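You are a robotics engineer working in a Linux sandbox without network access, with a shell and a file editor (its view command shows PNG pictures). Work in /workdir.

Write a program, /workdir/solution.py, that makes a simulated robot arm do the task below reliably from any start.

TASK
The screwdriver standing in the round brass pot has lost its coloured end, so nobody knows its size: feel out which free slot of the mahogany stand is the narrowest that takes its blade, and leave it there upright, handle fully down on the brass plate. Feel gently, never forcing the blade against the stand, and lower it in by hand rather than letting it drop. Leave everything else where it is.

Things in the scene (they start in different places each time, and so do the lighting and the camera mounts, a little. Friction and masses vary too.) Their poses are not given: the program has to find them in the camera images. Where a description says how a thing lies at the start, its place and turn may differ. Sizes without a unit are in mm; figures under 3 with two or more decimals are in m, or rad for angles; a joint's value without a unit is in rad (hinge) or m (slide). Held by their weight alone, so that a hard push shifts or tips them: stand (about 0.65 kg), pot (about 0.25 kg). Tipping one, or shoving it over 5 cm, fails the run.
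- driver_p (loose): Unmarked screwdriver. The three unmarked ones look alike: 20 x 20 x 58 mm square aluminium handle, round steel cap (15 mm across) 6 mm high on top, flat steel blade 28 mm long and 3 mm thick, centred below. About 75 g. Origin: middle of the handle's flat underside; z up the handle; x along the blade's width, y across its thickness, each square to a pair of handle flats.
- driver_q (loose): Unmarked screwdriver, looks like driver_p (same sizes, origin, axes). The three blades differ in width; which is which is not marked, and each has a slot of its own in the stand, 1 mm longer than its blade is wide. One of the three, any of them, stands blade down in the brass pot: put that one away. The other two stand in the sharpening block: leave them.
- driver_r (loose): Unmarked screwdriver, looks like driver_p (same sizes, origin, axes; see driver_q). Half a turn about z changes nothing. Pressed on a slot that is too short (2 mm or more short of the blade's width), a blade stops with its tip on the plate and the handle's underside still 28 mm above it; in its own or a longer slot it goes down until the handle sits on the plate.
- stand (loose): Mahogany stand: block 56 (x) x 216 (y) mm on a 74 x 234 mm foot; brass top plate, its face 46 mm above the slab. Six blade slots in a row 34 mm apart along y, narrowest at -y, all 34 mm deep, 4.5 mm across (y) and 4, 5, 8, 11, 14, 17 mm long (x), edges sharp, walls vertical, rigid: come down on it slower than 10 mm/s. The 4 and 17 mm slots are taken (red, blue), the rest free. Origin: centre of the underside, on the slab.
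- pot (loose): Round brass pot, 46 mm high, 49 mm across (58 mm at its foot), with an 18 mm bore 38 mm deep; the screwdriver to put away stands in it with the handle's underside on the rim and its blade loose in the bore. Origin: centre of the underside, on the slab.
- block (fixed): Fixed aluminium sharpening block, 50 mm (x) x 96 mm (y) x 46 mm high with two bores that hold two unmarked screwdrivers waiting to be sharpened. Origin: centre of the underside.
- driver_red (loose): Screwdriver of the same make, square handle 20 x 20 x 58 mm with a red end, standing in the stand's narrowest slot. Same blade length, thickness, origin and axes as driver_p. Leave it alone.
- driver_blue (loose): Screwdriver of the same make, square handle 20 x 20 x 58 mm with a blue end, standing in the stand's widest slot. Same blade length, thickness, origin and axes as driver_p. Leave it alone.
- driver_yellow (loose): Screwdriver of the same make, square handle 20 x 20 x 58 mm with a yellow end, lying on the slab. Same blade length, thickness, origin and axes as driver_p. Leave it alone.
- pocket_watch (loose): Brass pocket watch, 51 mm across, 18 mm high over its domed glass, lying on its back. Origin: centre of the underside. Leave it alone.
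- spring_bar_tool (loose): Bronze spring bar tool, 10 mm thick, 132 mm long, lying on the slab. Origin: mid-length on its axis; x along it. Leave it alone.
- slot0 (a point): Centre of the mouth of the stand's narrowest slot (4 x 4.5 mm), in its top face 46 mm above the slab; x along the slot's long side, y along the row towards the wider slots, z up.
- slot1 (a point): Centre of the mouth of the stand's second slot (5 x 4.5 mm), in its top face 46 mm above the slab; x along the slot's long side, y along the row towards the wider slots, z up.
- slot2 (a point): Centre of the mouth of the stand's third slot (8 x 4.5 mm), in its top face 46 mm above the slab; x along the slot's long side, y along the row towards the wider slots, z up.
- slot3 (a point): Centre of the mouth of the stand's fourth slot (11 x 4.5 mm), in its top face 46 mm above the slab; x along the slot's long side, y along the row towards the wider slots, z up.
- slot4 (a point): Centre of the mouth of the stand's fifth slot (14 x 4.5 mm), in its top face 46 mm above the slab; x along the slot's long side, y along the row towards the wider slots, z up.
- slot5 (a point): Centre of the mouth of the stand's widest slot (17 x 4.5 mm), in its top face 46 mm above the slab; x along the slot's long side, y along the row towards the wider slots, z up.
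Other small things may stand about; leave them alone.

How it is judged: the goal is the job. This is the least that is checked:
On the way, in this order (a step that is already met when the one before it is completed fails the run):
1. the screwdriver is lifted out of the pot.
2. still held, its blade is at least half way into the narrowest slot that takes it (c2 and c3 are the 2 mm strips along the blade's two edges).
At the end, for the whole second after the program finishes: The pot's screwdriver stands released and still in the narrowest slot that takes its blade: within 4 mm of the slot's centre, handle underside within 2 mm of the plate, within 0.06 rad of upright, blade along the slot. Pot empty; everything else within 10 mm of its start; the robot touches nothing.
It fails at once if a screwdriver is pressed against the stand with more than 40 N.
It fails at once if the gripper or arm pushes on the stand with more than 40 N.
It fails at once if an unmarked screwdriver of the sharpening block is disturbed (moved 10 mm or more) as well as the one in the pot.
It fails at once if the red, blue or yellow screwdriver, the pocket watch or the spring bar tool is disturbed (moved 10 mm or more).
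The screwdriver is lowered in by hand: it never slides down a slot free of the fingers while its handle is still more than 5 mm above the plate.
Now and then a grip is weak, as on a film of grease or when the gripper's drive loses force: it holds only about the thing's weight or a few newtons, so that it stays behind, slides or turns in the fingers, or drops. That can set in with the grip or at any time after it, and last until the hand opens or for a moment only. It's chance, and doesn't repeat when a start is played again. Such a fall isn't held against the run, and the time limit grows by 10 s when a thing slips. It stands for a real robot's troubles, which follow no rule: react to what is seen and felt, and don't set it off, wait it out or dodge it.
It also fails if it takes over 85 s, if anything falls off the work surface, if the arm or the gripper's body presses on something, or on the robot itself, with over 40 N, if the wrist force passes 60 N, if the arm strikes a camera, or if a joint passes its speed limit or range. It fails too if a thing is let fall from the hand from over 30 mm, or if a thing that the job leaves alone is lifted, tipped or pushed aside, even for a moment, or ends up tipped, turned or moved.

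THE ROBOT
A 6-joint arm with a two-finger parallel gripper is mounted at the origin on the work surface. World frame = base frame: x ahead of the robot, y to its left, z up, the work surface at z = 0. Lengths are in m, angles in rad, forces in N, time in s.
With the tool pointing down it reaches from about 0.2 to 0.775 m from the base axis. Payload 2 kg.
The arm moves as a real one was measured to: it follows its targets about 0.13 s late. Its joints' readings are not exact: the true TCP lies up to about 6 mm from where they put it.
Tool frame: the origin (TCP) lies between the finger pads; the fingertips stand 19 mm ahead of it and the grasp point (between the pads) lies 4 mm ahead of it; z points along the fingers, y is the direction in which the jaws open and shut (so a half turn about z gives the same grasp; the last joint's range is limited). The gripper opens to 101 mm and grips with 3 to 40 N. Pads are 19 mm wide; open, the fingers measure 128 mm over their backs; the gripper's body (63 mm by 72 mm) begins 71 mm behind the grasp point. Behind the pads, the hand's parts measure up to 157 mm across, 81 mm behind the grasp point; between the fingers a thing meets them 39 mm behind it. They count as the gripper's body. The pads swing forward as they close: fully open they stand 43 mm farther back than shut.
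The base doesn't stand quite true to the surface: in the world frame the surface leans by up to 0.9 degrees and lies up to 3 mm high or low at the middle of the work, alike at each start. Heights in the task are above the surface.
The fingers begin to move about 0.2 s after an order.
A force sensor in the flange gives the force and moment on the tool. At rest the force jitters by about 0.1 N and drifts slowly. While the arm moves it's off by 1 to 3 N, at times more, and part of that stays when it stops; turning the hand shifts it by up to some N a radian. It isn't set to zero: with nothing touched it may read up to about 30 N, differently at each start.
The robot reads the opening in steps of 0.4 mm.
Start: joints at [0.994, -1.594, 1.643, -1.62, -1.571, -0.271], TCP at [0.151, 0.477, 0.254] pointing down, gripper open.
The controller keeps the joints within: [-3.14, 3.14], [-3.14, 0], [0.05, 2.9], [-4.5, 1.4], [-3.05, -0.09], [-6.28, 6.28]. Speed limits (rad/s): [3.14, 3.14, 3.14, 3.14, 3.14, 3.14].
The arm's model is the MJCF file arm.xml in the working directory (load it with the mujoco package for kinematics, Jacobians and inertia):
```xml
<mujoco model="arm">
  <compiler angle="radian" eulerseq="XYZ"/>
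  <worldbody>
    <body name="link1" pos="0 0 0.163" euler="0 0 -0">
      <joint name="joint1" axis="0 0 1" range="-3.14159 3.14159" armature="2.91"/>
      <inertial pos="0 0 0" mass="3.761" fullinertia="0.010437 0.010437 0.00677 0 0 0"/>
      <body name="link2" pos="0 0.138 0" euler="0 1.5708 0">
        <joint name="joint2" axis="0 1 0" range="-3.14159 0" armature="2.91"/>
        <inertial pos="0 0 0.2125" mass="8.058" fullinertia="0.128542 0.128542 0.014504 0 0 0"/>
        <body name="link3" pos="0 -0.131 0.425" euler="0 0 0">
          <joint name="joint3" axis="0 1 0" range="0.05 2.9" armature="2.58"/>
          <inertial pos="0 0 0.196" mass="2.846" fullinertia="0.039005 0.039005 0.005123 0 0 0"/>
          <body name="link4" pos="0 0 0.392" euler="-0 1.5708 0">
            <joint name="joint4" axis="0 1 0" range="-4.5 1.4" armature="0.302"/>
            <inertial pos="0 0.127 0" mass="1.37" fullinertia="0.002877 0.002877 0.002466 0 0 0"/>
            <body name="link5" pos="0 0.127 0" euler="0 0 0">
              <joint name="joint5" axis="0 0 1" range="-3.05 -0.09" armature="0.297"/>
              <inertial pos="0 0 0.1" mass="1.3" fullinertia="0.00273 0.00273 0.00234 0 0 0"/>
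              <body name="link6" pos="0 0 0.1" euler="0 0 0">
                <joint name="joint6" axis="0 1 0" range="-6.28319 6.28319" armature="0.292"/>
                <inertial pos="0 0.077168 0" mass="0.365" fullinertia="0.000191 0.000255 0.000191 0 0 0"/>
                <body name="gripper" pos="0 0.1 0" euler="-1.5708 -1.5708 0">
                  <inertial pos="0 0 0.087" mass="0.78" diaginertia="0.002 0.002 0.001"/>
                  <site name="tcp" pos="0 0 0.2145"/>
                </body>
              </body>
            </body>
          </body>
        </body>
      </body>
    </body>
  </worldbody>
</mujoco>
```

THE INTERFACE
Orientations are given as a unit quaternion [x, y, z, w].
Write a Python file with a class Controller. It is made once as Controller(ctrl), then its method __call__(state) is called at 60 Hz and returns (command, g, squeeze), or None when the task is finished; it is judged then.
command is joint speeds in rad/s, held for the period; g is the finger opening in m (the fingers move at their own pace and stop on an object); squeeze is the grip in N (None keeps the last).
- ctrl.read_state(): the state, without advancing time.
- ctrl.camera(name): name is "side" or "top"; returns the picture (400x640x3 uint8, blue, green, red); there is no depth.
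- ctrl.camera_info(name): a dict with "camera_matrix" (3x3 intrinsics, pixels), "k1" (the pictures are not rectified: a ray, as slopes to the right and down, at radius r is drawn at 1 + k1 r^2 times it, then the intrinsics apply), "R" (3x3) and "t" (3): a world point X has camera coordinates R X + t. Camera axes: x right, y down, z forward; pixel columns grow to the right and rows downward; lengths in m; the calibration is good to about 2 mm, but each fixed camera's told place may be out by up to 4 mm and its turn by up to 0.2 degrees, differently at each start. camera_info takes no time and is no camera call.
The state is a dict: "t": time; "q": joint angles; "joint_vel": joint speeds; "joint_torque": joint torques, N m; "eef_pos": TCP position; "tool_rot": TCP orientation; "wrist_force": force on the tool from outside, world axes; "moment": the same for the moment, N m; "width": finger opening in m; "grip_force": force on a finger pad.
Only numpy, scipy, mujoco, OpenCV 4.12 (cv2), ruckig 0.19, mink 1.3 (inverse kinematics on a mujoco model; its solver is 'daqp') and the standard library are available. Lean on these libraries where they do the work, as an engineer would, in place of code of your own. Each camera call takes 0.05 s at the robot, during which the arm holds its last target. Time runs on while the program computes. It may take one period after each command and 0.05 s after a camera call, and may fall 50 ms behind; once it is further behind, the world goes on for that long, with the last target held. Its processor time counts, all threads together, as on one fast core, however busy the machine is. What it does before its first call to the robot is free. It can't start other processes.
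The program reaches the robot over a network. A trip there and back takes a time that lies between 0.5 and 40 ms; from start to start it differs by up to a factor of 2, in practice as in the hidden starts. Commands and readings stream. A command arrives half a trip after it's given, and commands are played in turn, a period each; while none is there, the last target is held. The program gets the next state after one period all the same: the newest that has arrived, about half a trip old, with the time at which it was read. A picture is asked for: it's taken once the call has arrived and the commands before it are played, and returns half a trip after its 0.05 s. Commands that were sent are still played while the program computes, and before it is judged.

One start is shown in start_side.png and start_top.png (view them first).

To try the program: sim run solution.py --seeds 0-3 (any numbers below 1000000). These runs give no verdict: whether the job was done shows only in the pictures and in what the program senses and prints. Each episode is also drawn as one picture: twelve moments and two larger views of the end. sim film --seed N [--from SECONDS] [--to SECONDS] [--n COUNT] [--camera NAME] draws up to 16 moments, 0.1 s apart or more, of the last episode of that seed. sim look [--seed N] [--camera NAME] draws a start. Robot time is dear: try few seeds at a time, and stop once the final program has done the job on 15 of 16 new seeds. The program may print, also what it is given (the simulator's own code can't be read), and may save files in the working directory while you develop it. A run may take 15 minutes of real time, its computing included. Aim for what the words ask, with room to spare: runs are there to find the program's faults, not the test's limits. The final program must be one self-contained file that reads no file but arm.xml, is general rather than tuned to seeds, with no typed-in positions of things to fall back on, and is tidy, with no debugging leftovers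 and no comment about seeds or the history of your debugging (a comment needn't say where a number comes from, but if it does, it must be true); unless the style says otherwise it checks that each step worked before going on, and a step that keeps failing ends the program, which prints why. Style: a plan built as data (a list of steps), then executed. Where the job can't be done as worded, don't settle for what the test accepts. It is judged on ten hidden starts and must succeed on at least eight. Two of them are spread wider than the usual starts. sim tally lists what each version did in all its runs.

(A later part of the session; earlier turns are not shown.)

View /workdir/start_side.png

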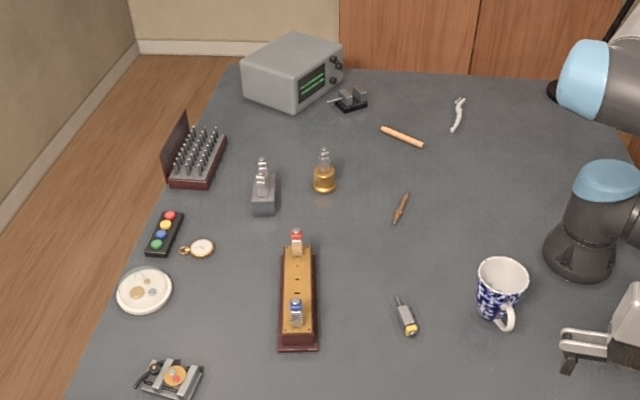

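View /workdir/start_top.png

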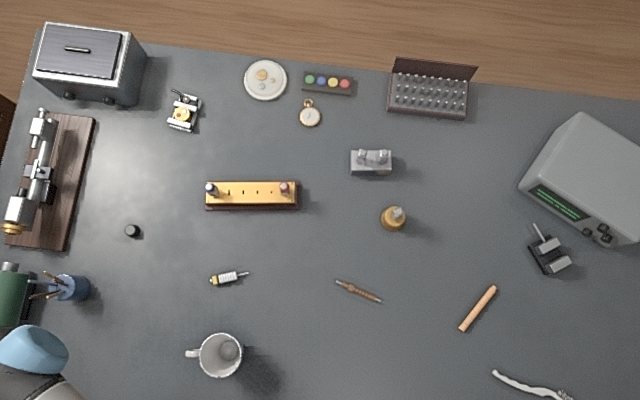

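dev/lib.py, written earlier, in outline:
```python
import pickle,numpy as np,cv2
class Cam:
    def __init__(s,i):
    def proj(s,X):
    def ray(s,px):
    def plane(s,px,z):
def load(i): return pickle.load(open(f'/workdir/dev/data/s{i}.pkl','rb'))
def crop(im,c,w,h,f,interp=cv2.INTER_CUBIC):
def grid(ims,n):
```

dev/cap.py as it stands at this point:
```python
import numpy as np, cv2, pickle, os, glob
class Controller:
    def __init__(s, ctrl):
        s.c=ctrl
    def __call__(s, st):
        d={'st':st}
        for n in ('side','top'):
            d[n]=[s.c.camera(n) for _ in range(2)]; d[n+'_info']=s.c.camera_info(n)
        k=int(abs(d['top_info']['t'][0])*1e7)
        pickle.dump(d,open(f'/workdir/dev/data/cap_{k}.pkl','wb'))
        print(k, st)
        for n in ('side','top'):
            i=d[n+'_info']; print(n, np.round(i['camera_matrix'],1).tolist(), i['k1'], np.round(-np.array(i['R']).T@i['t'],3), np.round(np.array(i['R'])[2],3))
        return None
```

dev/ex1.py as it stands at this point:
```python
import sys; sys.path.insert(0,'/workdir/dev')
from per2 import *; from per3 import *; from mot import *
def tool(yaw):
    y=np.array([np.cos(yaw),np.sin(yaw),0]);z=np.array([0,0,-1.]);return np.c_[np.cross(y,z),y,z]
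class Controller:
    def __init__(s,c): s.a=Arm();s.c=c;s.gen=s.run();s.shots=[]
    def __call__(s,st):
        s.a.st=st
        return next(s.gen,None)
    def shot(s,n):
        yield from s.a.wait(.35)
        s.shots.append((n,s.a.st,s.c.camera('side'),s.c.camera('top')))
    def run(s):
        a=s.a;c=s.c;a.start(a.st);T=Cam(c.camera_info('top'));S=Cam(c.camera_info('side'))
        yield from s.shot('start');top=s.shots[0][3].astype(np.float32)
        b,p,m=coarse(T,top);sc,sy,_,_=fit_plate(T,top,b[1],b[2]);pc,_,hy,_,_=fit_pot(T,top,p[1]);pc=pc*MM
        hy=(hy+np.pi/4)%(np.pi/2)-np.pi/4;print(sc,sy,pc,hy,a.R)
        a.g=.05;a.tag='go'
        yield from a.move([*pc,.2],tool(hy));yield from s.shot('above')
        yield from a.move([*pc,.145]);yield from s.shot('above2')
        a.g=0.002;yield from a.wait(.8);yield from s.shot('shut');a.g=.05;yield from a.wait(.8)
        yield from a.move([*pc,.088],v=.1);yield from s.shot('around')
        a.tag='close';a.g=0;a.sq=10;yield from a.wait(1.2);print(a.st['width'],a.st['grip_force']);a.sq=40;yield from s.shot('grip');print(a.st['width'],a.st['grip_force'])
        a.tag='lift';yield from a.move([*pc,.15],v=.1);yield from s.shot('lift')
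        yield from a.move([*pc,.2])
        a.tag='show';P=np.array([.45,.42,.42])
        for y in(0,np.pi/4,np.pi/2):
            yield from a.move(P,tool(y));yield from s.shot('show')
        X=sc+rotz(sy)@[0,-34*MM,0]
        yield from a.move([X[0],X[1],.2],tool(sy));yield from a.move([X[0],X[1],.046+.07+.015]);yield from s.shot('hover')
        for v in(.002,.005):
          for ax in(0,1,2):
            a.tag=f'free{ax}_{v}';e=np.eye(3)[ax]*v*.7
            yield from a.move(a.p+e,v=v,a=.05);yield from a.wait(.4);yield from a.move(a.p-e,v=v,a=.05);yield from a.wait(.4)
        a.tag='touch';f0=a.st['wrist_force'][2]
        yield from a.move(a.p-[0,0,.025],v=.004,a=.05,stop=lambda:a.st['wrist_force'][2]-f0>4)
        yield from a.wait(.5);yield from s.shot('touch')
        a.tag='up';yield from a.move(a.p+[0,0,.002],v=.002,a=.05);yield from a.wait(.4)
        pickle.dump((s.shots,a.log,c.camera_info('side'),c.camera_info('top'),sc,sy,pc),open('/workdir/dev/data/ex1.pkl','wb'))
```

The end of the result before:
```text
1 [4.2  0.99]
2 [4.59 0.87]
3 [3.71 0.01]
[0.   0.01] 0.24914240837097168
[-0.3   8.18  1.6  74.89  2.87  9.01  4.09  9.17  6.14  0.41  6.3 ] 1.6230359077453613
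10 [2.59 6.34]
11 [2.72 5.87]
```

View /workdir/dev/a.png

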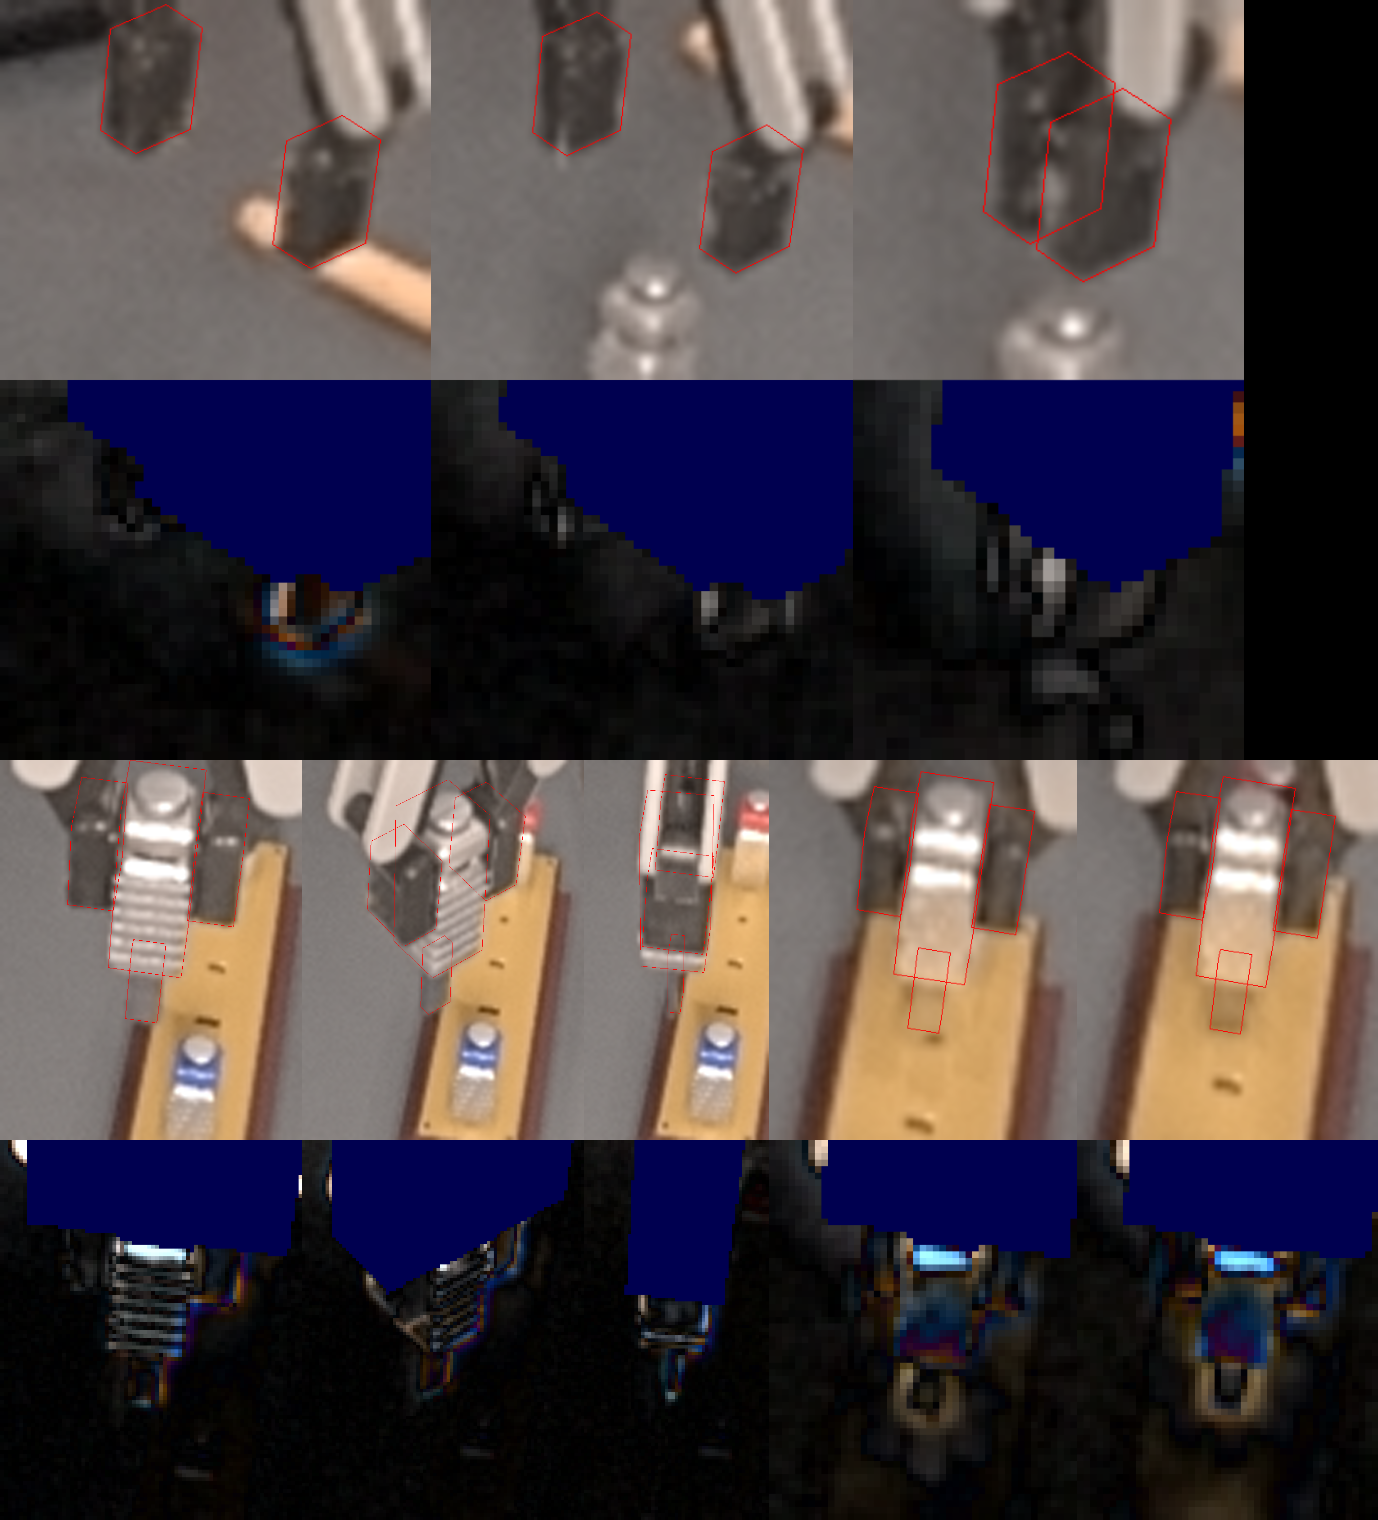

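```bash
cd /workdir; cat > solution.py <<'E'
"""Put the pot's screwdriver away in the narrowest slot of the stand that takes it.

The cameras find the stand and the pot, and show how the screwdriver sits in the hand. The
rest is done by touch: the blade is gauged against the stand's sides, centred in a slot by
feeling for the walls, and offered to the next narrower slot until one refuses it.

Arm positions are in the frame that the joint readings give.
"""
from collections import Counter, deque, namedtuple
from itertools import product

import cv2
import mink
import mujoco
import numpy as np
import ruckig
from scipy.optimize import least_squares
from scipy.spatial.transform import Rotation

MM = 1e-3
DT = 1 / 60
X, Y, Z = np.eye(3)

# The things.
PLATE_Z = 46 * MM
PLATE_HALF = np.array([25.5, 105.5]) * MM
STAND_WIDTH = 56 * MM
SLOT_LENGTH = np.array([4, 5, 8, 11, 14, 17]) * MM
SLOT_Y = (np.arange(6) - 2.5) * 34 * MM
FREE_SLOTS = (1, 2, 3, 4)
RIM_Z = 46 * MM
HANDLE_SIDE = 20 * MM
HANDLE_LENGTH = 58 * MM
BLADE_LENGTH = 28 * MM

# The hand.
TIP_REACH = 70 * MM          # from the TCP to the blade's tip in the intended grasp
OPENING = 40 * MM
SOFT_GRIP, FIRM_GRIP = 8.0, 35.0
LEVER = 0.3                  # from the force sensor to the blade's tip

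# Moving and feeling.
TRAVEL_Z = 0.205
SHOW_Z = 0.24
DOWN_TOUCH = 0.9             # N
SIDE_TOUCH = 0.25            # N
HOVER = 1.5 * MM
TRIAL_DEPTH = 3 * MM


class Failed(Exception):
    """A step's check did not pass."""


class Slipped(Failed):
    """The screwdriver is still in the fingers, but not as it should be."""


class Lost(Failed):
    """The screwdriver is not in the fingers."""


# ---------------------------------------------------------------------------- geometry

def turn(axis, angle):
    return Rotation.from_rotvec(axis * angle).as_matrix()


def wrap(angle, period):
    return (angle + period / 2) % period - period / 2


def pointing_down(yaw):
    """The tool's orientation, pointing down, with the jaws closing along the heading yaw."""
    jaws = turn(Z, yaw) @ X
    return np.column_stack([np.cross(jaws, -Z), jaws, -Z])


def lattice(xs, ys, z=0.0):
    x, y = np.meshgrid(xs, ys, indexing="ij")
    return np.stack([x, y, np.full_like(x, z)], axis=-1)


def box(centre, half):
    """The corners of a box given in mm."""
    return (np.array(centre) + np.array(list(product((-1, 1), repeat=3))) * half) * MM


def drum(radius, bottom, top):
    """Points on both rims of an upright cylinder given in mm."""
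    angles = np.linspace(0, 2 * np.pi, 20, endpoint=False)
    return np.array([[radius * np.cos(a), radius * np.sin(a), z]
                     for a in angles for z in (bottom, top)]) * MM


def minimise(residuals, start, **options):
    """Least squares with finite differences of a fixed step, a fifth of a unit."""
    def jacobian(x):
        base = residuals(x)
        return np.column_stack([(residuals(x + 0.2 * e) - base) / 0.2 for e in np.eye(len(x))])
    return least_squares(residuals, start, jacobian, max_nfev=12, ftol=1e-4, **options).x


# ------------------------------------------------------------------------------ vision

class Camera:
    def __init__(self, ctrl, name):
        info = ctrl.camera_info(name)
        self.ctrl, self.name, self.k1 = ctrl, name, info["k1"]
        self.K, self.R, self.t = (np.array(info[key]) for key in ("camera_matrix", "R", "t"))
        self.eye = -self.R.T @ self.t

    def shoot(self, count=1):
        return np.mean([self.ctrl.camera(self.name) for _ in range(count)], 0, dtype=np.float32)

    def project(self, points):
        local = points @ self.R.T + self.t
        slopes = local[..., :2] / local[..., 2:]
        slopes = slopes * (1 + self.k1 * (slopes ** 2).sum(-1, keepdims=True))
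        return slopes * np.diag(self.K)[:2] + self.K[:2, 2]

    def sample(self, image, points):
        """The image's values at a 2-D array of world points."""
        return cv2.remap(image, self.project(points).astype(np.float32), None, cv2.INTER_CUBIC)

    def across(self, point):
        """Two unit rows square to the line of sight to a point: the moves the camera can see."""
        sight = (self.eye - point) / np.linalg.norm(self.eye - point)
        level = np.cross(Z, sight) / np.linalg.norm(np.cross(Z, sight))
        return np.array([level, np.cross(sight, level)])


class Patch:
    """The part of a camera's picture that holds some world points."""

    def __init__(self, camera, points):
        pixels = camera.project(points)
        (u0, v0), (u1, v1) = np.clip([pixels.min(0), pixels.max(0) + 1], 0, (640, 400)).astype(int)
        if min(u1 - u0, v1 - v0) < 8:
            raise Failed(f"the place to look at is outside the {camera.name} picture")
        self.camera, self.window = camera, np.s_[v0:v1, u0:u1]
        self.pixels = np.stack(np.meshgrid(np.arange(u0, u1), np.arange(v0, v1), 1.0), -1)[:, :, 0]

    def cover(self, points):
        """The share of each pixel that the convex hull of some world points covers."""
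        hull = cv2.convexHull(self.camera.project(points).astype(np.float32))[:, 0]
        normals = (np.roll(hull, -1, axis=0) - hull)[:, ::-1] * (1, -1)
        normals /= np.linalg.norm(normals, axis=1, keepdims=True)
        lines = np.column_stack([normals, -(hull * normals).sum(1)])
        outside = np.tensordot(lines, self.pixels, (1, 2)).max(0)
        return np.clip(0.5 - outside, 0, 1)

    def layers(self, solids):
        """What shows of each solid, nearest first, and last of the background."""
        clear, shown = np.ones(self.pixels.shape[:2]), []
        for solid in solids:
            shown.append(clear * self.cover(solid))
            clear = clear - shown[-1]
        return shown + [clear]


def blur(image, sigma):
    return cv2.GaussianBlur(image, (0, 0), sigma)


def unexplained(observed, layers, weight=1.0):
    """What is left of a picture after the best linear mix of some layers is taken from it."""
    basis = np.column_stack([(layer * weight).ravel() for layer in layers])
    target = (observed * weight).ravel()
    gram = basis.T @ basis + 1e-6 * np.eye(len(layers))
    return target - basis @ np.linalg.solve(gram, basis.T @ target)


def brassiness(image):
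    """Near 1 on brass; 0 on grey, red and blue."""
    b, g, r = cv2.split(image)
    yellow = np.minimum(g, r) - b - np.maximum(0, (r - g) - (g - b))
    return np.clip(yellow / (r + 20) / 0.3, 0, 1)


def best_match(chart, inside, outside):
    """The score and cell at which a chart is highest in one mask and lowest in another."""
    kernel = (inside / inside.sum() - outside / outside.sum()).astype(np.float32)
    score = cv2.filter2D(chart, -1, kernel)
    cell = np.unravel_index(score.argmax(), score.shape)
    return score[cell], cell


def match_plate(camera, image, places, yaws):
    """The centre and yaw of the brass plate, among a lattice of places and some yaws."""
    chart = camera.sample(brassiness(image), places)
    step = places[1, 0, 0] - places[0, 0, 0]
    half = round(126 * MM / step)
    offsets = lattice(*[np.arange(-half, half + 1) * step] * 2)
    matches = []
    for yaw in yaws:
        beyond = (np.abs(offsets @ turn(Z, yaw))[..., :2] - PLATE_HALF).max(-1)
        matches.append((*best_match(chart, beyond < 0, (beyond > 0) & (beyond < 12 * MM)), yaw))
    score, cell, yaw = max(matches)
    if score < 0.3:
        raise Failed(f"no brass plate in the {camera.name} picture")
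    return places[cell], yaw


def fit_plate(camera, image, centre, yaw, reaches):
    """Refine the plate's centre and yaw on its four edges, searched ever more narrowly."""
    green = np.ascontiguousarray(image[..., 1])
    stations = (np.linspace(-96, 96, 25) * MM, np.linspace(-21, 21, 9) * MM)
    for reach in reaches:
        frame, offsets, rows, found = turn(Z, yaw), np.arange(-reach, reach, 0.25 * MM), [], []
        for axis, sign in product((0, 1), (-1, 1)):
            out, along = sign * frame[:, axis], frame[:, 1 - axis]
            points = (centre + (PLATE_HALF[axis] + offsets)[:, None] * out
                      + stations[axis][:, None, None] * along)
            fall = (camera.sample(green, points - 1.2 * MM * out)
                    - camera.sample(green, points + 1.2 * MM * out))
            for station, profile in zip(stations[axis], fall):
                if profile.max() > 15:
                    rows.append(sign * np.array([(1, 0, -station), (0, 1, station)][axis]))
                    found.append(offsets[profile.argmax()])
        if len(rows) < 30:
            raise Failed(f"the plate's edges do not show in the {camera.name} picture")
        rows, found = np.array(rows), np.array(found) / MM
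        dx, dy, dyaw = MM * least_squares(lambda x: rows @ x - found, np.zeros(3), loss="soft_l1").x
        centre, yaw = centre + frame @ (dx, dy, 0), yaw + dyaw
    return centre, yaw


def bench(z):
    """A lattice over the part of the bench that the arm can work on."""
    return lattice(np.arange(0.2, 0.78, 3 * MM), np.arange(-0.55, 0.55, 3 * MM), z)


def find_stand(top, image):
    """The plate's centre and yaw; its y axis runs from the red screwdriver to the blue one."""
    centre, yaw = match_plate(top, image, bench(PLATE_Z), np.radians(np.arange(-90, 90, 4)))
    centre, yaw = fit_plate(top, image, centre, yaw, (6 * MM, 3 * MM, 2 * MM))
    head = lattice(*[np.linspace(-10, 10, 7) * MM] * 2, HANDLE_LENGTH - 4 * MM)
    ends = [top.sample(image, centre + (head + y * Y) @ turn(Z, yaw).T) for y in SLOT_Y[[0, -1]]]
    first, last = [(end[..., 2] - end[..., 0]).mean() for end in ends]
    if abs(first - last) < 15:
        raise Failed("cannot tell the stand's red end from its blue end")
    return centre, yaw if first > last else yaw + np.pi


def find_pot(top, image, stand, stand_yaw):
    """The centre of the pot's rim and the yaw of the handle in it, modulo a quarter turn."""
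    places = bench(RIM_Z)
    chart = top.sample(brassiness(image), places)
    chart[(np.abs((places - stand) @ turn(Z, stand_yaw))[..., :2] < PLATE_HALF + 8 * MM).all(-1)] = 0
    radius = np.linalg.norm(lattice(*[np.arange(-16, 17) * 3.0] * 2), axis=-1)
    score, cell = best_match(chart, (radius > 12) & (radius < 25), (radius > 36) & (radius < 46))
    if score < 0.35:
        raise Failed("no brass pot in the top picture")
    foot = places[cell] - RIM_Z * Z
    patch = Patch(top, foot + drum(40, 0, 104))
    b, g, r = cv2.split(image[patch.window])
    yellow = (g + r - 2 * b) / (g + r + 40)
    pot = [drum(24.5, 46, 46), drum(24.5, 0, 46), drum(29, 0, 7)]

    def residuals(shift, yaw):
        handle = [box((0, 0, z), (10, 10, h)) @ turn(Z, yaw).T for z, h in ((104, 0), (75, 29))]
        layers = patch.layers([solid + foot + np.append(shift, 0) * MM for solid in handle + pot])
        return unexplained(yellow, [blur(layer, 1.0) for layer in layers])

    shift = minimise(lambda x: residuals(x, 0), np.zeros(2))
    yaws = np.radians(np.arange(0, 90, 7.5))
    misfit = np.array([(residuals(shift, yaw) ** 2).sum() for yaw in yaws])
    return places[cell] + np.append(shift, 0) * MM, np.angle(-misfit @ np.exp(4j * yaws)) / 4


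class Hold(namedtuple("Hold", "offset reach tilt width thickness")):
    """How the screwdriver sits in the hand, in mm and degrees.

    Its axis crosses the pads `offset` from their middle and is turned by `tilt` about the
    jaws' direction; the blade ends `reach` further on, and measures `width` along that
    direction and `thickness` across it.
    """

    @property
    def rotation(self):
        return turn(Y, np.radians(self.tilt))

    @property
    def tip(self):
        return (self.offset * X + self.reach * self.rotation @ Z) * MM

    def solids(self):
        handle = box((0, 0, -57), (10, 10, 29))
        blade = box((0, 0, -14), (self.thickness / 2, self.width / 2, 14))
        return [solid @ self.rotation.T + self.tip for solid in (handle, blade)]


class HandView:
    """A picture of the hand, to be explained as boxes in front of an earlier, empty picture."""

    BLURS = (0.5, 1.2)       # px; the cameras draw colour less sharply than brightness

    def __init__(self, camera, image, background, state, reach):
        self.R = Rotation.from_quat(state["tool_rot"]).as_matrix()
        self.p = np.array(state["eef_pos"])
        self.axes = camera.across(self.p)
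        gap = state["width"] / MM / 2
        swing = 54.9 - np.sqrt(55 ** 2 - (gap + 3.2) ** 2)
        near = np.sign((camera.eye - self.p) @ self.R[:, 1])
        self.pads = [box((0, s * (gap + 6.6), 4 - swing), (9.2, 6.2, 15)) for s in (near, -near)]
        self.links = [box((0, s * (gap + 9), -41 - swing), (13, 15, 30)) for s in (1, -1)]
        self.links.append(box((0, 0, -32), (11, gap, 28)))
        self.patch = Patch(camera, self.placed(box((0, 0, reach / 2), (24, gap + 24, reach / 2 + 8))))
        self.seen, self.behind = (self.channels(i[self.patch.window]) for i in (image, background))
        self.mask_links((0, 0))

    @staticmethod
    def channels(image):
        bright, _, blue = cv2.split(cv2.cvtColor(image, cv2.COLOR_BGR2YCrCb))
        return blur(bright, 0.5), blue

    def placed(self, solid, shift=(0, 0)):
        return solid @ self.R.T + self.p + MM * np.array(shift) @ self.axes

    def mask_links(self, shift):
        self.weight = self.patch.layers([self.placed(link, shift) for link in self.links])[-1]

    def residuals(self, shift, hold):
        solids = self.pads
        if hold:
            handle, blade = hold.solids()
            solids = [self.pads[0], handle, self.pads[1], blade]
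        layers = self.patch.layers([self.placed(solid, shift) for solid in solids])
        left = []
        for seen, behind, sigma in zip(self.seen, self.behind, self.BLURS):
            *parts, clear = [blur(layer, sigma) for layer in layers]
            left.append(unexplained(seen, parts + [clear * behind], self.weight))
        return np.concatenate(left)


def view_residuals(views, shift, hold):
    return np.concatenate([view.residuals(shift, hold) for view in views])


def fit_shift(views, hold=None):
    """How far, in mm across the line of sight, the hand shows from where the readings put it."""
    shifts = list(product(np.arange(-12, 13, 3.0), repeat=2))
    shift = min(shifts, key=lambda s: np.abs(views[0].residuals(s, hold)).sum())
    for view in views:
        view.mask_links(shift)
    return minimise(lambda s: view_residuals(views, s, hold), shift, loss="soft_l1", f_scale=8)


def fit_hold(views):
    """How the screwdriver sits in the hand, from views at different turns of the wrist."""
    hold = Hold(0.0, TIP_REACH / MM, 0.0, 7.0, 7.0)
    shift = fit_shift(views, hold)
    for field, values in (("reach", np.arange(55, 106, 3.0)), ("tilt", np.arange(-40, 41, 5.0)),
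                          ("offset", np.arange(-8, 9, 2.0))):
        hold = min((hold._replace(**{field: value}) for value in values),
                   key=lambda h: np.abs(view_residuals(views, shift, h)).sum())
    best = minimise(lambda x: view_residuals(views, x[:2], Hold(*x[2:])), [*shift, *hold],
                    loss="soft_l1", f_scale=8)
    return Hold(*best[2:5], *np.abs(best[5:]))


def likeliest_error(axes, seen, spread):
    """The likeliest 3-D error, given its spread on each axis and the two parts a camera saw."""
    prior = np.diag(np.square(spread))
    return MM * prior @ axes.T @ np.linalg.solve(axes @ prior @ axes.T + 0.5 * np.eye(2), seen)


# ------------------------------------------------------------------------------ motion

class Arm:
    """Moves a point carried by the hand. The moving methods are generators of commands."""

    def __init__(self):
        model = mujoco.MjModel.from_xml_path("arm.xml")
        self.joints = mink.Configuration(model)
        self.task = mink.FrameTask("tcp", "site", position_cost=1.0, orientation_cost=0.5)
        self.limits = [mink.ConfigurationLimit(model),
                       mink.VelocityLimit(model, {model.joint(i).name: 2.6 for i in range(6)})]
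        self.forces = deque(maxlen=60)
        self.point = np.zeros(3)     # the moved point, in the tool frame
        self.opening, self.squeeze, self.holding = OPENING, SOFT_GRIP, False
        self.state = self.tcp = self.R = None

    def update(self, state):
        if self.state is None:
            self.joints.update(np.array(state["q"]))
            self.tcp = np.array(state["eef_pos"])
            self.R = Rotation.from_quat(state["tool_rot"]).as_matrix()
        self.state = state
        # Sideways forces on the blade show far more cleanly in the moment than in the force.
        mx, my, _ = state["moment"]
        self.forces.append(np.array([-my / LEVER, mx / LEVER, state["wrist_force"][2]]))

    @property
    def target(self):
        return self.tcp + self.R @ self.point

    @property
    def position(self):
        return self.state["eef_pos"] + Rotation.from_quat(self.state["tool_rot"]).apply(self.point)

    def force(self, count, ago=0):
        """The force on the blade: the mean of some readings, the last of them `ago` periods old."""
        return np.mean(list(self.forces)[:len(self.forces) - ago][-count:], axis=0)

    def step(self, target, R):
        if self.holding and self.state["width"] < HANDLE_SIDE - 3 * MM:
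            self.holding = False
            raise Lost("the screwdriver has left the fingers")
        self.tcp, self.R = target - R @ self.point, R
        self.task.set_target(mink.SE3.from_rotation_and_translation(mink.SO3.from_matrix(R), self.tcp))
        speeds = mink.solve_ik(self.joints, [self.task], DT, "daqp", 1e-9, limits=self.limits)
        self.joints.integrate_inplace(speeds, DT)
        yield speeds, self.opening, self.squeeze

    def wait(self, seconds):
        for _ in range(round(seconds / DT)):
            yield from self.step(self.target, self.R)

    def path(self, goal, R=None, speed=0.45, acceleration=1.2):
        """The poses, one per period, of a smooth straight move."""
        start, R0 = self.target, self.R
        rotation = np.zeros(3) if R is None else Rotation.from_matrix(R @ R0.T).as_rotvec()
        length, angle = (max(np.linalg.norm(v), 1e-6) for v in (goal - start, rotation))
        request, profile = ruckig.InputParameter(1), ruckig.Trajectory(1)
        request.current_position, request.target_position = [0.0], [1.0]
        request.max_velocity = [min(speed / length, 1.8 / angle)]
        request.max_acceleration = [min(acceleration / length, 6.0 / angle)]
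        request.max_jerk = [12 * request.max_acceleration[0]]
        ruckig.Ruckig(1).calculate(request, profile)
        for time in np.arange(DT, profile.duration + DT, DT):
            share = profile.at_time(min(time, profile.duration))[0][0]
            yield start + share * (goal - start), turn(rotation, share) @ R0

    def move(self, goal, R=None, **limits):
        for pose in self.path(goal, R, **limits):
            yield from self.step(*pose)

    def rise(self, tcp_height):
        if self.tcp[2] < tcp_height:
            yield from self.move(self.target + (tcp_height - self.tcp[2]) * Z)

    def lower(self, goal, speed, limit=5.0):
        """Move down through what should be free space; stop and back off if it is not."""
        rest = self.force(6)[2]
        for pose in [*self.path(goal, speed=speed, acceleration=0.6), *[(goal, self.R)] * 12]:
            yield from self.step(*pose)
            if self.force(2)[2] - rest > limit:
                yield from self.move(self.position + 3 * MM * Z, acceleration=4.0)
                return False
        return True

    def feel(self, direction, distance, speed, give=0.0):
        """Creep along a direction until the blade touches, then back off.

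        Returns where it touched, or None. Meanwhile the hand gives way to sideways forces at
        `give` m/s per N.
        """
        threshold = DOWN_TOUCH if direction[2] else SIDE_TOUCH
        yield from self.wait(0.2)
        first = rest = self.force(4)
        steps = int(np.ceil(distance / speed / DT))
        for count in range(steps + 12):
            if count > 24:
                rest = self.force(12, ago=12)
            if (rest - self.force(2)) @ direction > threshold:
                touch = self.position
                yield from self.step(touch - 0.5 * MM * direction, self.R)
                yield from self.wait(0.1)
                return touch
            stride = (count < steps) * distance / steps * direction
            stride += give * DT * (self.force(3) - first) * (1, 1, 0)
            yield from self.step(self.target + stride, self.R)
        return None

    def set_fingers(self, opening, squeeze, seconds):
        self.opening, self.squeeze = opening, squeeze
        yield from self.wait(seconds)


# ----------------------------------------------------------------------------- the job

class Job:
    """The steps of the plan, and what they have learnt so far."""

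    def __init__(self, ctrl, arm):
        self.arm = arm
        self.top, self.side = Camera(ctrl, "top"), Camera(ctrl, "side")

    def view_hand(self, reach):
        yield from self.arm.wait(0.3)
        return HandView(self.side, self.side.shoot(), self.side_empty, self.arm.state, reach)

    def at(self, x, y, z):
        """A point given in the plate's frame."""
        return self.plate + self.frame @ (x, y, z)

    def local(self, point):
        return (point - self.plate) @ self.frame

    def survey(self):
        yield from self.arm.wait(DT)
        self.top_empty, self.side_empty = self.top.shoot(2), self.side.shoot(2)
        self.stand, yaw = find_stand(self.top, self.top_empty)
        self.pot, self.grasp_yaw = find_pot(self.top, self.top_empty, self.stand, yaw)
        nearby = self.stand + lattice(*[np.arange(-140, 141, 2.0) * MM] * 2)
        centre, _ = match_plate(self.side, self.side_empty, nearby, [yaw])
        centre, side_yaw = fit_plate(self.side, self.side_empty, centre, yaw, (3 * MM, 2 * MM))
        if np.linalg.norm(centre - self.stand) > 25 * MM:
            raise Failed("the two cameras disagree about the stand")
        self.side_shift = self.side.across(centre) @ (centre - self.stand) / MM
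        self.yaw = (yaw + side_yaw) / 2
        self.frame, self.plate = turn(Z, self.yaw), self.stand.copy()
        return f"stand at {self.stand[:2].round(3)}, pot at {self.pot[:2].round(3)}"

    def sight_hand(self):
        """Correct the pot's place for the disagreement between the arm and the cameras."""
        arm = self.arm
        yield from arm.move(np.append(self.pot[:2], 0.17), pointing_down(self.grasp_yaw))
        view = yield from self.view_hand(22)
        seen = self.side_shift - fit_shift([view])
        error = likeliest_error(view.axes, seen, (3.5, 3.5, 2.5))
        if np.linalg.norm(error) > 16 * MM:
            raise Failed("the fingers do not show where they should be")
        self.grasp_at = self.pot + error + (TIP_REACH - BLADE_LENGTH) * Z
        return f"corrected by {(error / MM).round(1)} mm"

    def grasp(self):
        arm = self.arm
        arm.point, arm.holding, arm.opening = np.zeros(3), False, OPENING
        above = self.grasp_at + 52 * MM * Z
        yield from arm.rise(above[2])
        yield from arm.move(above, pointing_down(self.grasp_yaw))
        if not (yield from arm.lower(self.grasp_at, speed=0.08)):
            raise Failed("the fingers came down on something")
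        yield from arm.set_fingers(0.0, SOFT_GRIP, 0.55)
        yield from arm.set_fingers(0.0, FIRM_GRIP, 0.35)
        width, grip = arm.state["width"], arm.state["grip_force"]
        if abs(width - HANDLE_SIDE) < 1.8 * MM and grip > FIRM_GRIP / 2:
            arm.holding = True
            return f"holding {width / MM:.1f} mm with {grip:.0f} N"
        yield from arm.set_fingers(OPENING, SOFT_GRIP, 0.5)
        if width > HANDLE_SIDE + 1.8 * MM:
            self.grasp_yaw = wrap(self.grasp_yaw + np.pi / 6, np.pi)
        raise Failed(f"the fingers stopped at {width / MM:.1f} mm with {grip:.0f} N")

    def lift(self):
        yield from self.arm.move(self.arm.target + 35 * MM * Z, speed=0.1, acceleration=0.5)
        yield from self.arm.rise(TRAVEL_Z)
        return "out of the pot"

    def measure_hold(self):
        """Show the blade to the side camera, from two sides, with the bright plate behind it."""
        arm = self.arm
        backdrop = self.stand + self.frame @ (0, -25 * MM, 0)
        backdrop += MM * self.side_shift @ self.side.across(backdrop)
        sight = self.side.eye - backdrop
        place = backdrop + sight * (SHOW_Z - PLATE_Z) / sight[2] + (TIP_REACH - 10 * MM) * Z
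        facing = np.arctan2(-sight[0], sight[1])
        arm.point, views = np.zeros(3), []
        yield from arm.rise(TRAVEL_Z)
        for yaw in (facing + np.copysign(1.0, self.grasp_yaw - facing), facing):
            yield from arm.move(place, pointing_down(yaw))
            views.insert(0, (yield from self.view_hand(100)))
        self.hold = fit_hold(views)

    def inspect(self):
        yield from self.measure_hold()
        print(np.round(self.hold, 1))
        if abs(self.hold.tilt) > 5 or abs(self.hold.reach - TIP_REACH / MM) > 9:
            raise Slipped("the screwdriver has moved in the fingers")
        self.hold = self.hold._replace(offset=self.hold.tip[0] / MM, tilt=0.0)
        if self.hold.width < self.hold.thickness:
            raise Crosswise("the blade lies across the jaws; a finger would meet the next handle")
        return "the blade lies along the jaws"

    def put_back(self):
        """Stand the screwdriver in the pot again and let go, so as to take a new hold."""
        arm = self.arm
        R = pointing_down(self.grasp_yaw)
        mouth = np.append(self.grasp_at[:2], self.grasp_at[2] - self.hold.reach * MM + BLADE_LENGTH)
        mouth += R @ X * self.hold.offset * MM
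        arm.point = self.hold.tip
        yield from arm.rise(TRAVEL_Z)
        yield from arm.move(np.append(mouth[:2], TRAVEL_Z - TIP_REACH), R @ self.hold.rotation.T)
        yield from arm.move(mouth + 6 * MM * Z)
        if not (yield from arm.lower(mouth - (BLADE_LENGTH - 3 * MM) * Z, speed=0.03)):
            raise Failed("the blade missed the pot's bore")
        rest = yield from arm.feel(-Z, 10 * MM, 6 * MM)
        if rest is None:
            raise Failed("the handle did not come to rest on the pot's rim")
        arm.holding = False
        yield from arm.set_fingers(OPENING, SOFT_GRIP, 0.5)
        self.grasp_at = rest + TIP_REACH * Z
        if self.hold.width < self.hold.thickness:
            self.grasp_yaw = wrap(self.grasp_yaw + np.pi / 2, np.pi)
        return "standing in the pot"

    def touch_plate(self):
        """Feel the plate's height, and see where on it the blade stands."""
        arm = self.arm
        self.slot = slot_for(self.hold.width * MM + 0.7 * MM)
        y = np.clip(SLOT_Y[self.slot] - 17 * MM, SLOT_Y[1] + 17 * MM, None)
        arm.point = self.hold.tip
        yield from arm.move(self.at(0, y, 80 * MM), pointing_down(wrap(self.yaw, np.pi)))
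        yield from arm.move(self.at(0, y, 9 * MM))
        touch = yield from arm.feel(-Z, 18 * MM, 5 * MM)
        if touch is None:
            raise Slipped("the blade did not meet the plate")
        view = yield from self.view_hand(74)
        seen = self.side_shift - fit_shift([view], self.hold)
        rise = touch[2] - self.stand[2]
        error = likeliest_error(view.axes, seen - view.axes @ Z * rise / MM, (5.0, 5.0, 0.0))
        self.plate = self.stand + error + rise * Z
        return f"plate corrected by {((self.plate - self.stand) / MM).round(1)} mm"

    def gauge_blade(self):
        """Touch both long sides of the stand: that gives its middle and the blade's width."""
        arm = self.arm
        y, touches = SLOT_Y[self.slot] - 17 * MM * (self.slot == 4), []
        for sign in (1, -1):
            x = sign * ((STAND_WIDTH + self.hold.width * MM) / 2 + 3.5 * MM)
            yield from arm.move(self.at(*self.local(arm.target)[:2], 3 * MM))
            yield from arm.move(self.at(x, y, 3 * MM))
            if not (yield from arm.lower(self.at(x, y, -6 * MM), speed=9 * MM, limit=2.5)):
                raise Failed("no room for the blade beside the stand")
            touch = yield from arm.feel(-sign * self.frame @ X, 10 * MM, 3 * MM)
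            if touch is None:
                raise Slipped("the blade did not meet the stand's side")
            touches.append(self.local(touch)[0])
            yield from arm.move(arm.target + sign * self.frame @ X * MM)
        yield from arm.move(self.at(*self.local(arm.target)[:2], 3 * MM))
        self.plate = self.at(np.mean(touches), 0, 0)
        width = touches[0] - touches[1] - STAND_WIDTH
        self.slot = slot_for(width)
        return f"the blade feels {width / MM:.1f} mm wide; middle {np.mean(touches) / MM:.2f}"

    def offer(self, slot, offsets):
        """Lower the blade at some offsets from a slot's centre; True once it is a little way in."""
        arm, height = self.arm, HOVER
        yield from arm.move(self.at(*self.local(arm.target)[:2], max(HOVER, self.local(arm.target)[2])))
        for dx, dy in offsets:
            yield from arm.move(self.at(dx, SLOT_Y[slot] + dy, height))
            touch = yield from arm.feel(-Z, height + TRIAL_DEPTH, 4 * MM)
            print("   peck", slot, round(dx / MM, 1), round(dy / MM, 1), touch is None or round(self.local(touch)[2] / MM, 2))
            if touch is None:
                return True
            self.plate[2], height = touch[2], 0.6 * MM
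        return False

    def centre_in(self, slot):
        """Feel for the slot's four walls, move to its middle, and return the play along it."""
        arm, plays = self.arm, []
        for axis, reach in ((1, 3 * MM), (0, 11 * MM)):
            walls = []
            for sign in (1, -1):
                touch = yield from arm.feel(sign * self.frame[:, axis], reach, 2 * MM)
                if touch is None:
                    raise Slipped("no wall where the slot should end")
                walls.append(self.local(touch)[axis])
            middle = np.mean(walls)
            yield from arm.move(arm.target + (middle - self.local(arm.target)[axis]) * self.frame[:, axis])
            self.plate += (middle - SLOT_Y[slot] * axis) * self.frame[:, axis]
            plays.append(walls[0] - walls[1])
            print("   walls", axis, round((middle - SLOT_Y[slot] * axis) / MM, 2), round(plays[-1] / MM, 2))
        return plays[1]

    def find_slot(self):
        row = [(0, dy * MM) for dy in sorted(np.arange(-5, 6) * 1.1, key=abs)]
        if not (yield from self.offer(self.slot, row)):
            raise Failed(f"the blade found no way into the {SLOT_LENGTH[self.slot] / MM:.0f} mm slot")
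        self.play = yield from self.centre_in(self.slot)
        return f"the {SLOT_LENGTH[self.slot] / MM:.0f} mm slot takes it, with {self.play / MM:.1f} mm play"

    def try_narrower(self):
        """Offer the blade to ever narrower slots until one refuses it."""
        while self.slot - 1 in FREE_SLOTS:
            should_fit = self.play > SLOT_LENGTH[self.slot] - SLOT_LENGTH[self.slot - 1]
            if not (yield from self.offer(self.slot - 1, AROUND if should_fit else AROUND[:1])):
                if should_fit:
                    raise Failed("the next slot refuses the blade, though by its play it should fit")
                return f"the {SLOT_LENGTH[self.slot - 1] / MM:.0f} mm slot refuses it"
            self.slot -= 1
            self.play = yield from self.centre_in(self.slot)
        return "there is no narrower free slot"

    def seat(self):
        arm = self.arm
        if not (yield from self.offer(self.slot, AROUND)):
            raise Failed("the blade did not find its slot again")
        touch = yield from arm.feel(-Z, BLADE_LENGTH - TRIAL_DEPTH - 2 * MM, 8 * MM, give=0.5 * MM)
        if touch is None:
            touch = yield from arm.feel(-Z, 5 * MM, 3 * MM)
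        depth = -self.local(arm.position if touch is None else touch)[2]
        if abs(depth - BLADE_LENGTH) > 1.2 * MM:
            raise Slipped(f"the blade seems {depth / MM:.1f} mm deep")
        yield from arm.move(touch)
        return f"handle on the plate, blade {depth / MM:.1f} mm deep"

    def release(self):
        arm = self.arm
        arm.holding = False
        yield from arm.set_fingers(OPENING - 6 * MM, SOFT_GRIP, 0.6)
        if arm.state["width"] < HANDLE_SIDE + 8 * MM:
            raise Failed("the fingers did not open")
        yield from arm.move(arm.target + 55 * MM * Z, speed=0.15)
        yield from arm.rise(TRAVEL_Z)
        yield from arm.wait(0.3)
        return "hand clear"


class Crosswise(Failed):
    """The blade's width lies across the jaws."""


AROUND = np.array([(0, 0), (0.6, 0), (-0.6, 0), (0, 0.9), (0, -0.9),
                   (0.6, 0.9), (-0.6, 0.9), (0.6, -0.9), (-0.6, -0.9)]) * MM


def slot_for(width):
    """The narrowest free slot that should take a blade of roughly this width."""
    return next((s for s in FREE_SLOTS if SLOT_LENGTH[s] > width - 0.5 * MM), FREE_SLOTS[-1])


# ---------------------------------------------------------------------------- the plan

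PLAN = [Job.survey, Job.sight_hand, Job.grasp, Job.lift, Job.inspect, Job.touch_plate,
        Job.gauge_blade, Job.find_slot, Job.try_narrower, Job.seat, Job.release]


class Controller:
    def __init__(self, ctrl):
        self.arm = Arm()
        self.job = Job(ctrl, self.arm)
        self.commands = self.execute()

    def __call__(self, state):
        self.arm.update(state)
        return next(self.commands, None)

    def execute(self):
        steps, failures = list(PLAN), Counter()
        while steps:
            step = steps.pop(0)
            try:
                outcome = yield from step(self.job)
                print(f"{self.arm.state['t']:5.1f} s  {step.__name__}: {outcome}")
            except Failed as failure:
                print(f"{self.arm.state['t']:5.1f} s  {step.__name__} failed: {failure}")
                failures[step] += 1
                if failures[step] > 2 or not isinstance(failure, Crosswise):
                    return
                steps = [Job.put_back] + PLAN[PLAN.index(Job.grasp):]
E
cat > dev/t1.py <<'E'
import sys,time; sys.path[:0]=['/workdir','/workdir/dev']
import lib; from solution import *
class Fake:
    def __init__(s,d): s.d=d
    def camera_info(s,n): return s.d[n+'_info']
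    def camera(s,n): return s.d[n][0]
np.set_printoptions(precision=2,suppress=True,linewidth=200)
if __name__=='__main__':
  for i in range(12):
    d=lib.load(i);a=Arm();a.update(d['st']);j=Job(Fake(d),a);t=time.time()
    for _ in j.survey():pass
    t=time.time()-t
    side=j.side;foot=j.pot-RIM_Z*Z;patch=Patch(side,foot+drum(40,0,60));b,g,r=cv2.split(j.side_empty[patch.window]);yellow=(g+r-2*b)/(g+r+40);ax=side.across(j.pot)
    def res(s):
        so=[box((0,0,75),(10,10,29))@turn(Z,j.grasp_yaw).T,drum(24.5,46,46),drum(24.5,0,46),drum(29,0,7)]
        return unexplained(yellow,[blur(l,1.) for l in patch.layers([k+foot+s@ax*MM for k in so])])
    s=minimise(res,j.side_shift)
    print(i,j.stand/MM,round(np.degrees(j.yaw),2),j.pot/MM,round(np.degrees(j.grasp_yaw)%90),j.side_shift,s-j.side_shift,round(t,2))
  shots,log,si,ti,sc,sy,pc=pickle.load(open('/workdir/dev/data/ex1.pkl','rb')) if (pickle:=lib.pickle) else 0
  S=Camera(Fake({'side_info':si}),'side');V=lambda i,r:HandView(S,shots[i][2].astype(np.float32),shots[0][2].astype(np.float32),shots[i][1],r)
  for i in(1,2,3):print(fit_shift([V(i,22)]))
  t=time.time();h=fit_hold([V(7,100),V(8,100)]);print(np.array(h),time.time()-t);print(np.array(fit_hold([V(7,100),V(9,100)])))
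  for i in(10,11):print(fit_shift([V(i,74)],h))
E
OMP_NUM_THREADS=1 python dev/t1.py
```

```text
0 [435.45 147.74  46.  ] -2.07 [ 437.59 -165.61   46.  ] 46 [ 5.33 -0.47] [ 0.14 -2.04] 0.2
1 [509.71 232.04  46.  ] 17.99 [ 568.68 -123.66   46.  ] 39 [-1.95  5.78] [ 0.82 -1.49] 0.19
2 [473.   -27.21  46.  ] -16.44 [ 585.2  -199.32   46.  ] 6 [-1.45 -4.82] [-0.73  1.43] 0.19
3 [467.86 187.33  46.  ] 3.21 [ 488.01 -294.96   46.  ] 56 [ 0.37 -0.69] [0.71 0.71] 0.18
4 [593.54 209.2   46.  ] -3.66 [ 395.94 -155.74   46.  ] 87 [-2.86 -2.29] [-0.9  -2.03] 0.18
5 [546.18 205.77  46.  ] -2.35 [ 467.37 -237.72   46.  ] 30 [-0.24  0.83] [-1.71 -1.4 ] 0.18
6 [601.86 207.18  46.  ] 3.6 [ 580.71 -315.62   46.  ] 80 [-3.64 -0.62] [ 3.09 -0.75] 0.19
7 [513.92  89.77  46.  ] -11.57 [ 608.57 -322.42   46.  ] 15 [-2.83 -1.61] [0.42 0.08] 0.19
8 [562.25 103.6   46.  ] -14.32 [525.83 -67.32  46.  ] 37 [3.39 2.22] [ 0.63 -0.43] 0.18
9 [498.12  57.51  46.  ] 11.14 [ 415.88 -227.84   46.  ] 81 [ 2.84 -4.77] [-0.26 -1.15] 0.18
10 [578.95  76.68  46.  ] -14.31 [ 524.48 -272.97   46.  ] 71 [ 1.47 -4.56] [-1.13  0.22] 0.19
11 [542.86  82.41  46.  ] -7.67 [ 428.68 -157.3    46.  ] 84 [-7.16  2.38] [ 0.03 -2.06] 0.18
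[4.04 0.7 ]
[4.35 0.44]
[4.02 0.1 ]
[-2.86 69.38  3.87  8.85  3.02] 0.6457304954528809
[-1.49 68.99  2.14 10.2   4.2 ]
[2.64 2.14]
[2.72 2.12]
```

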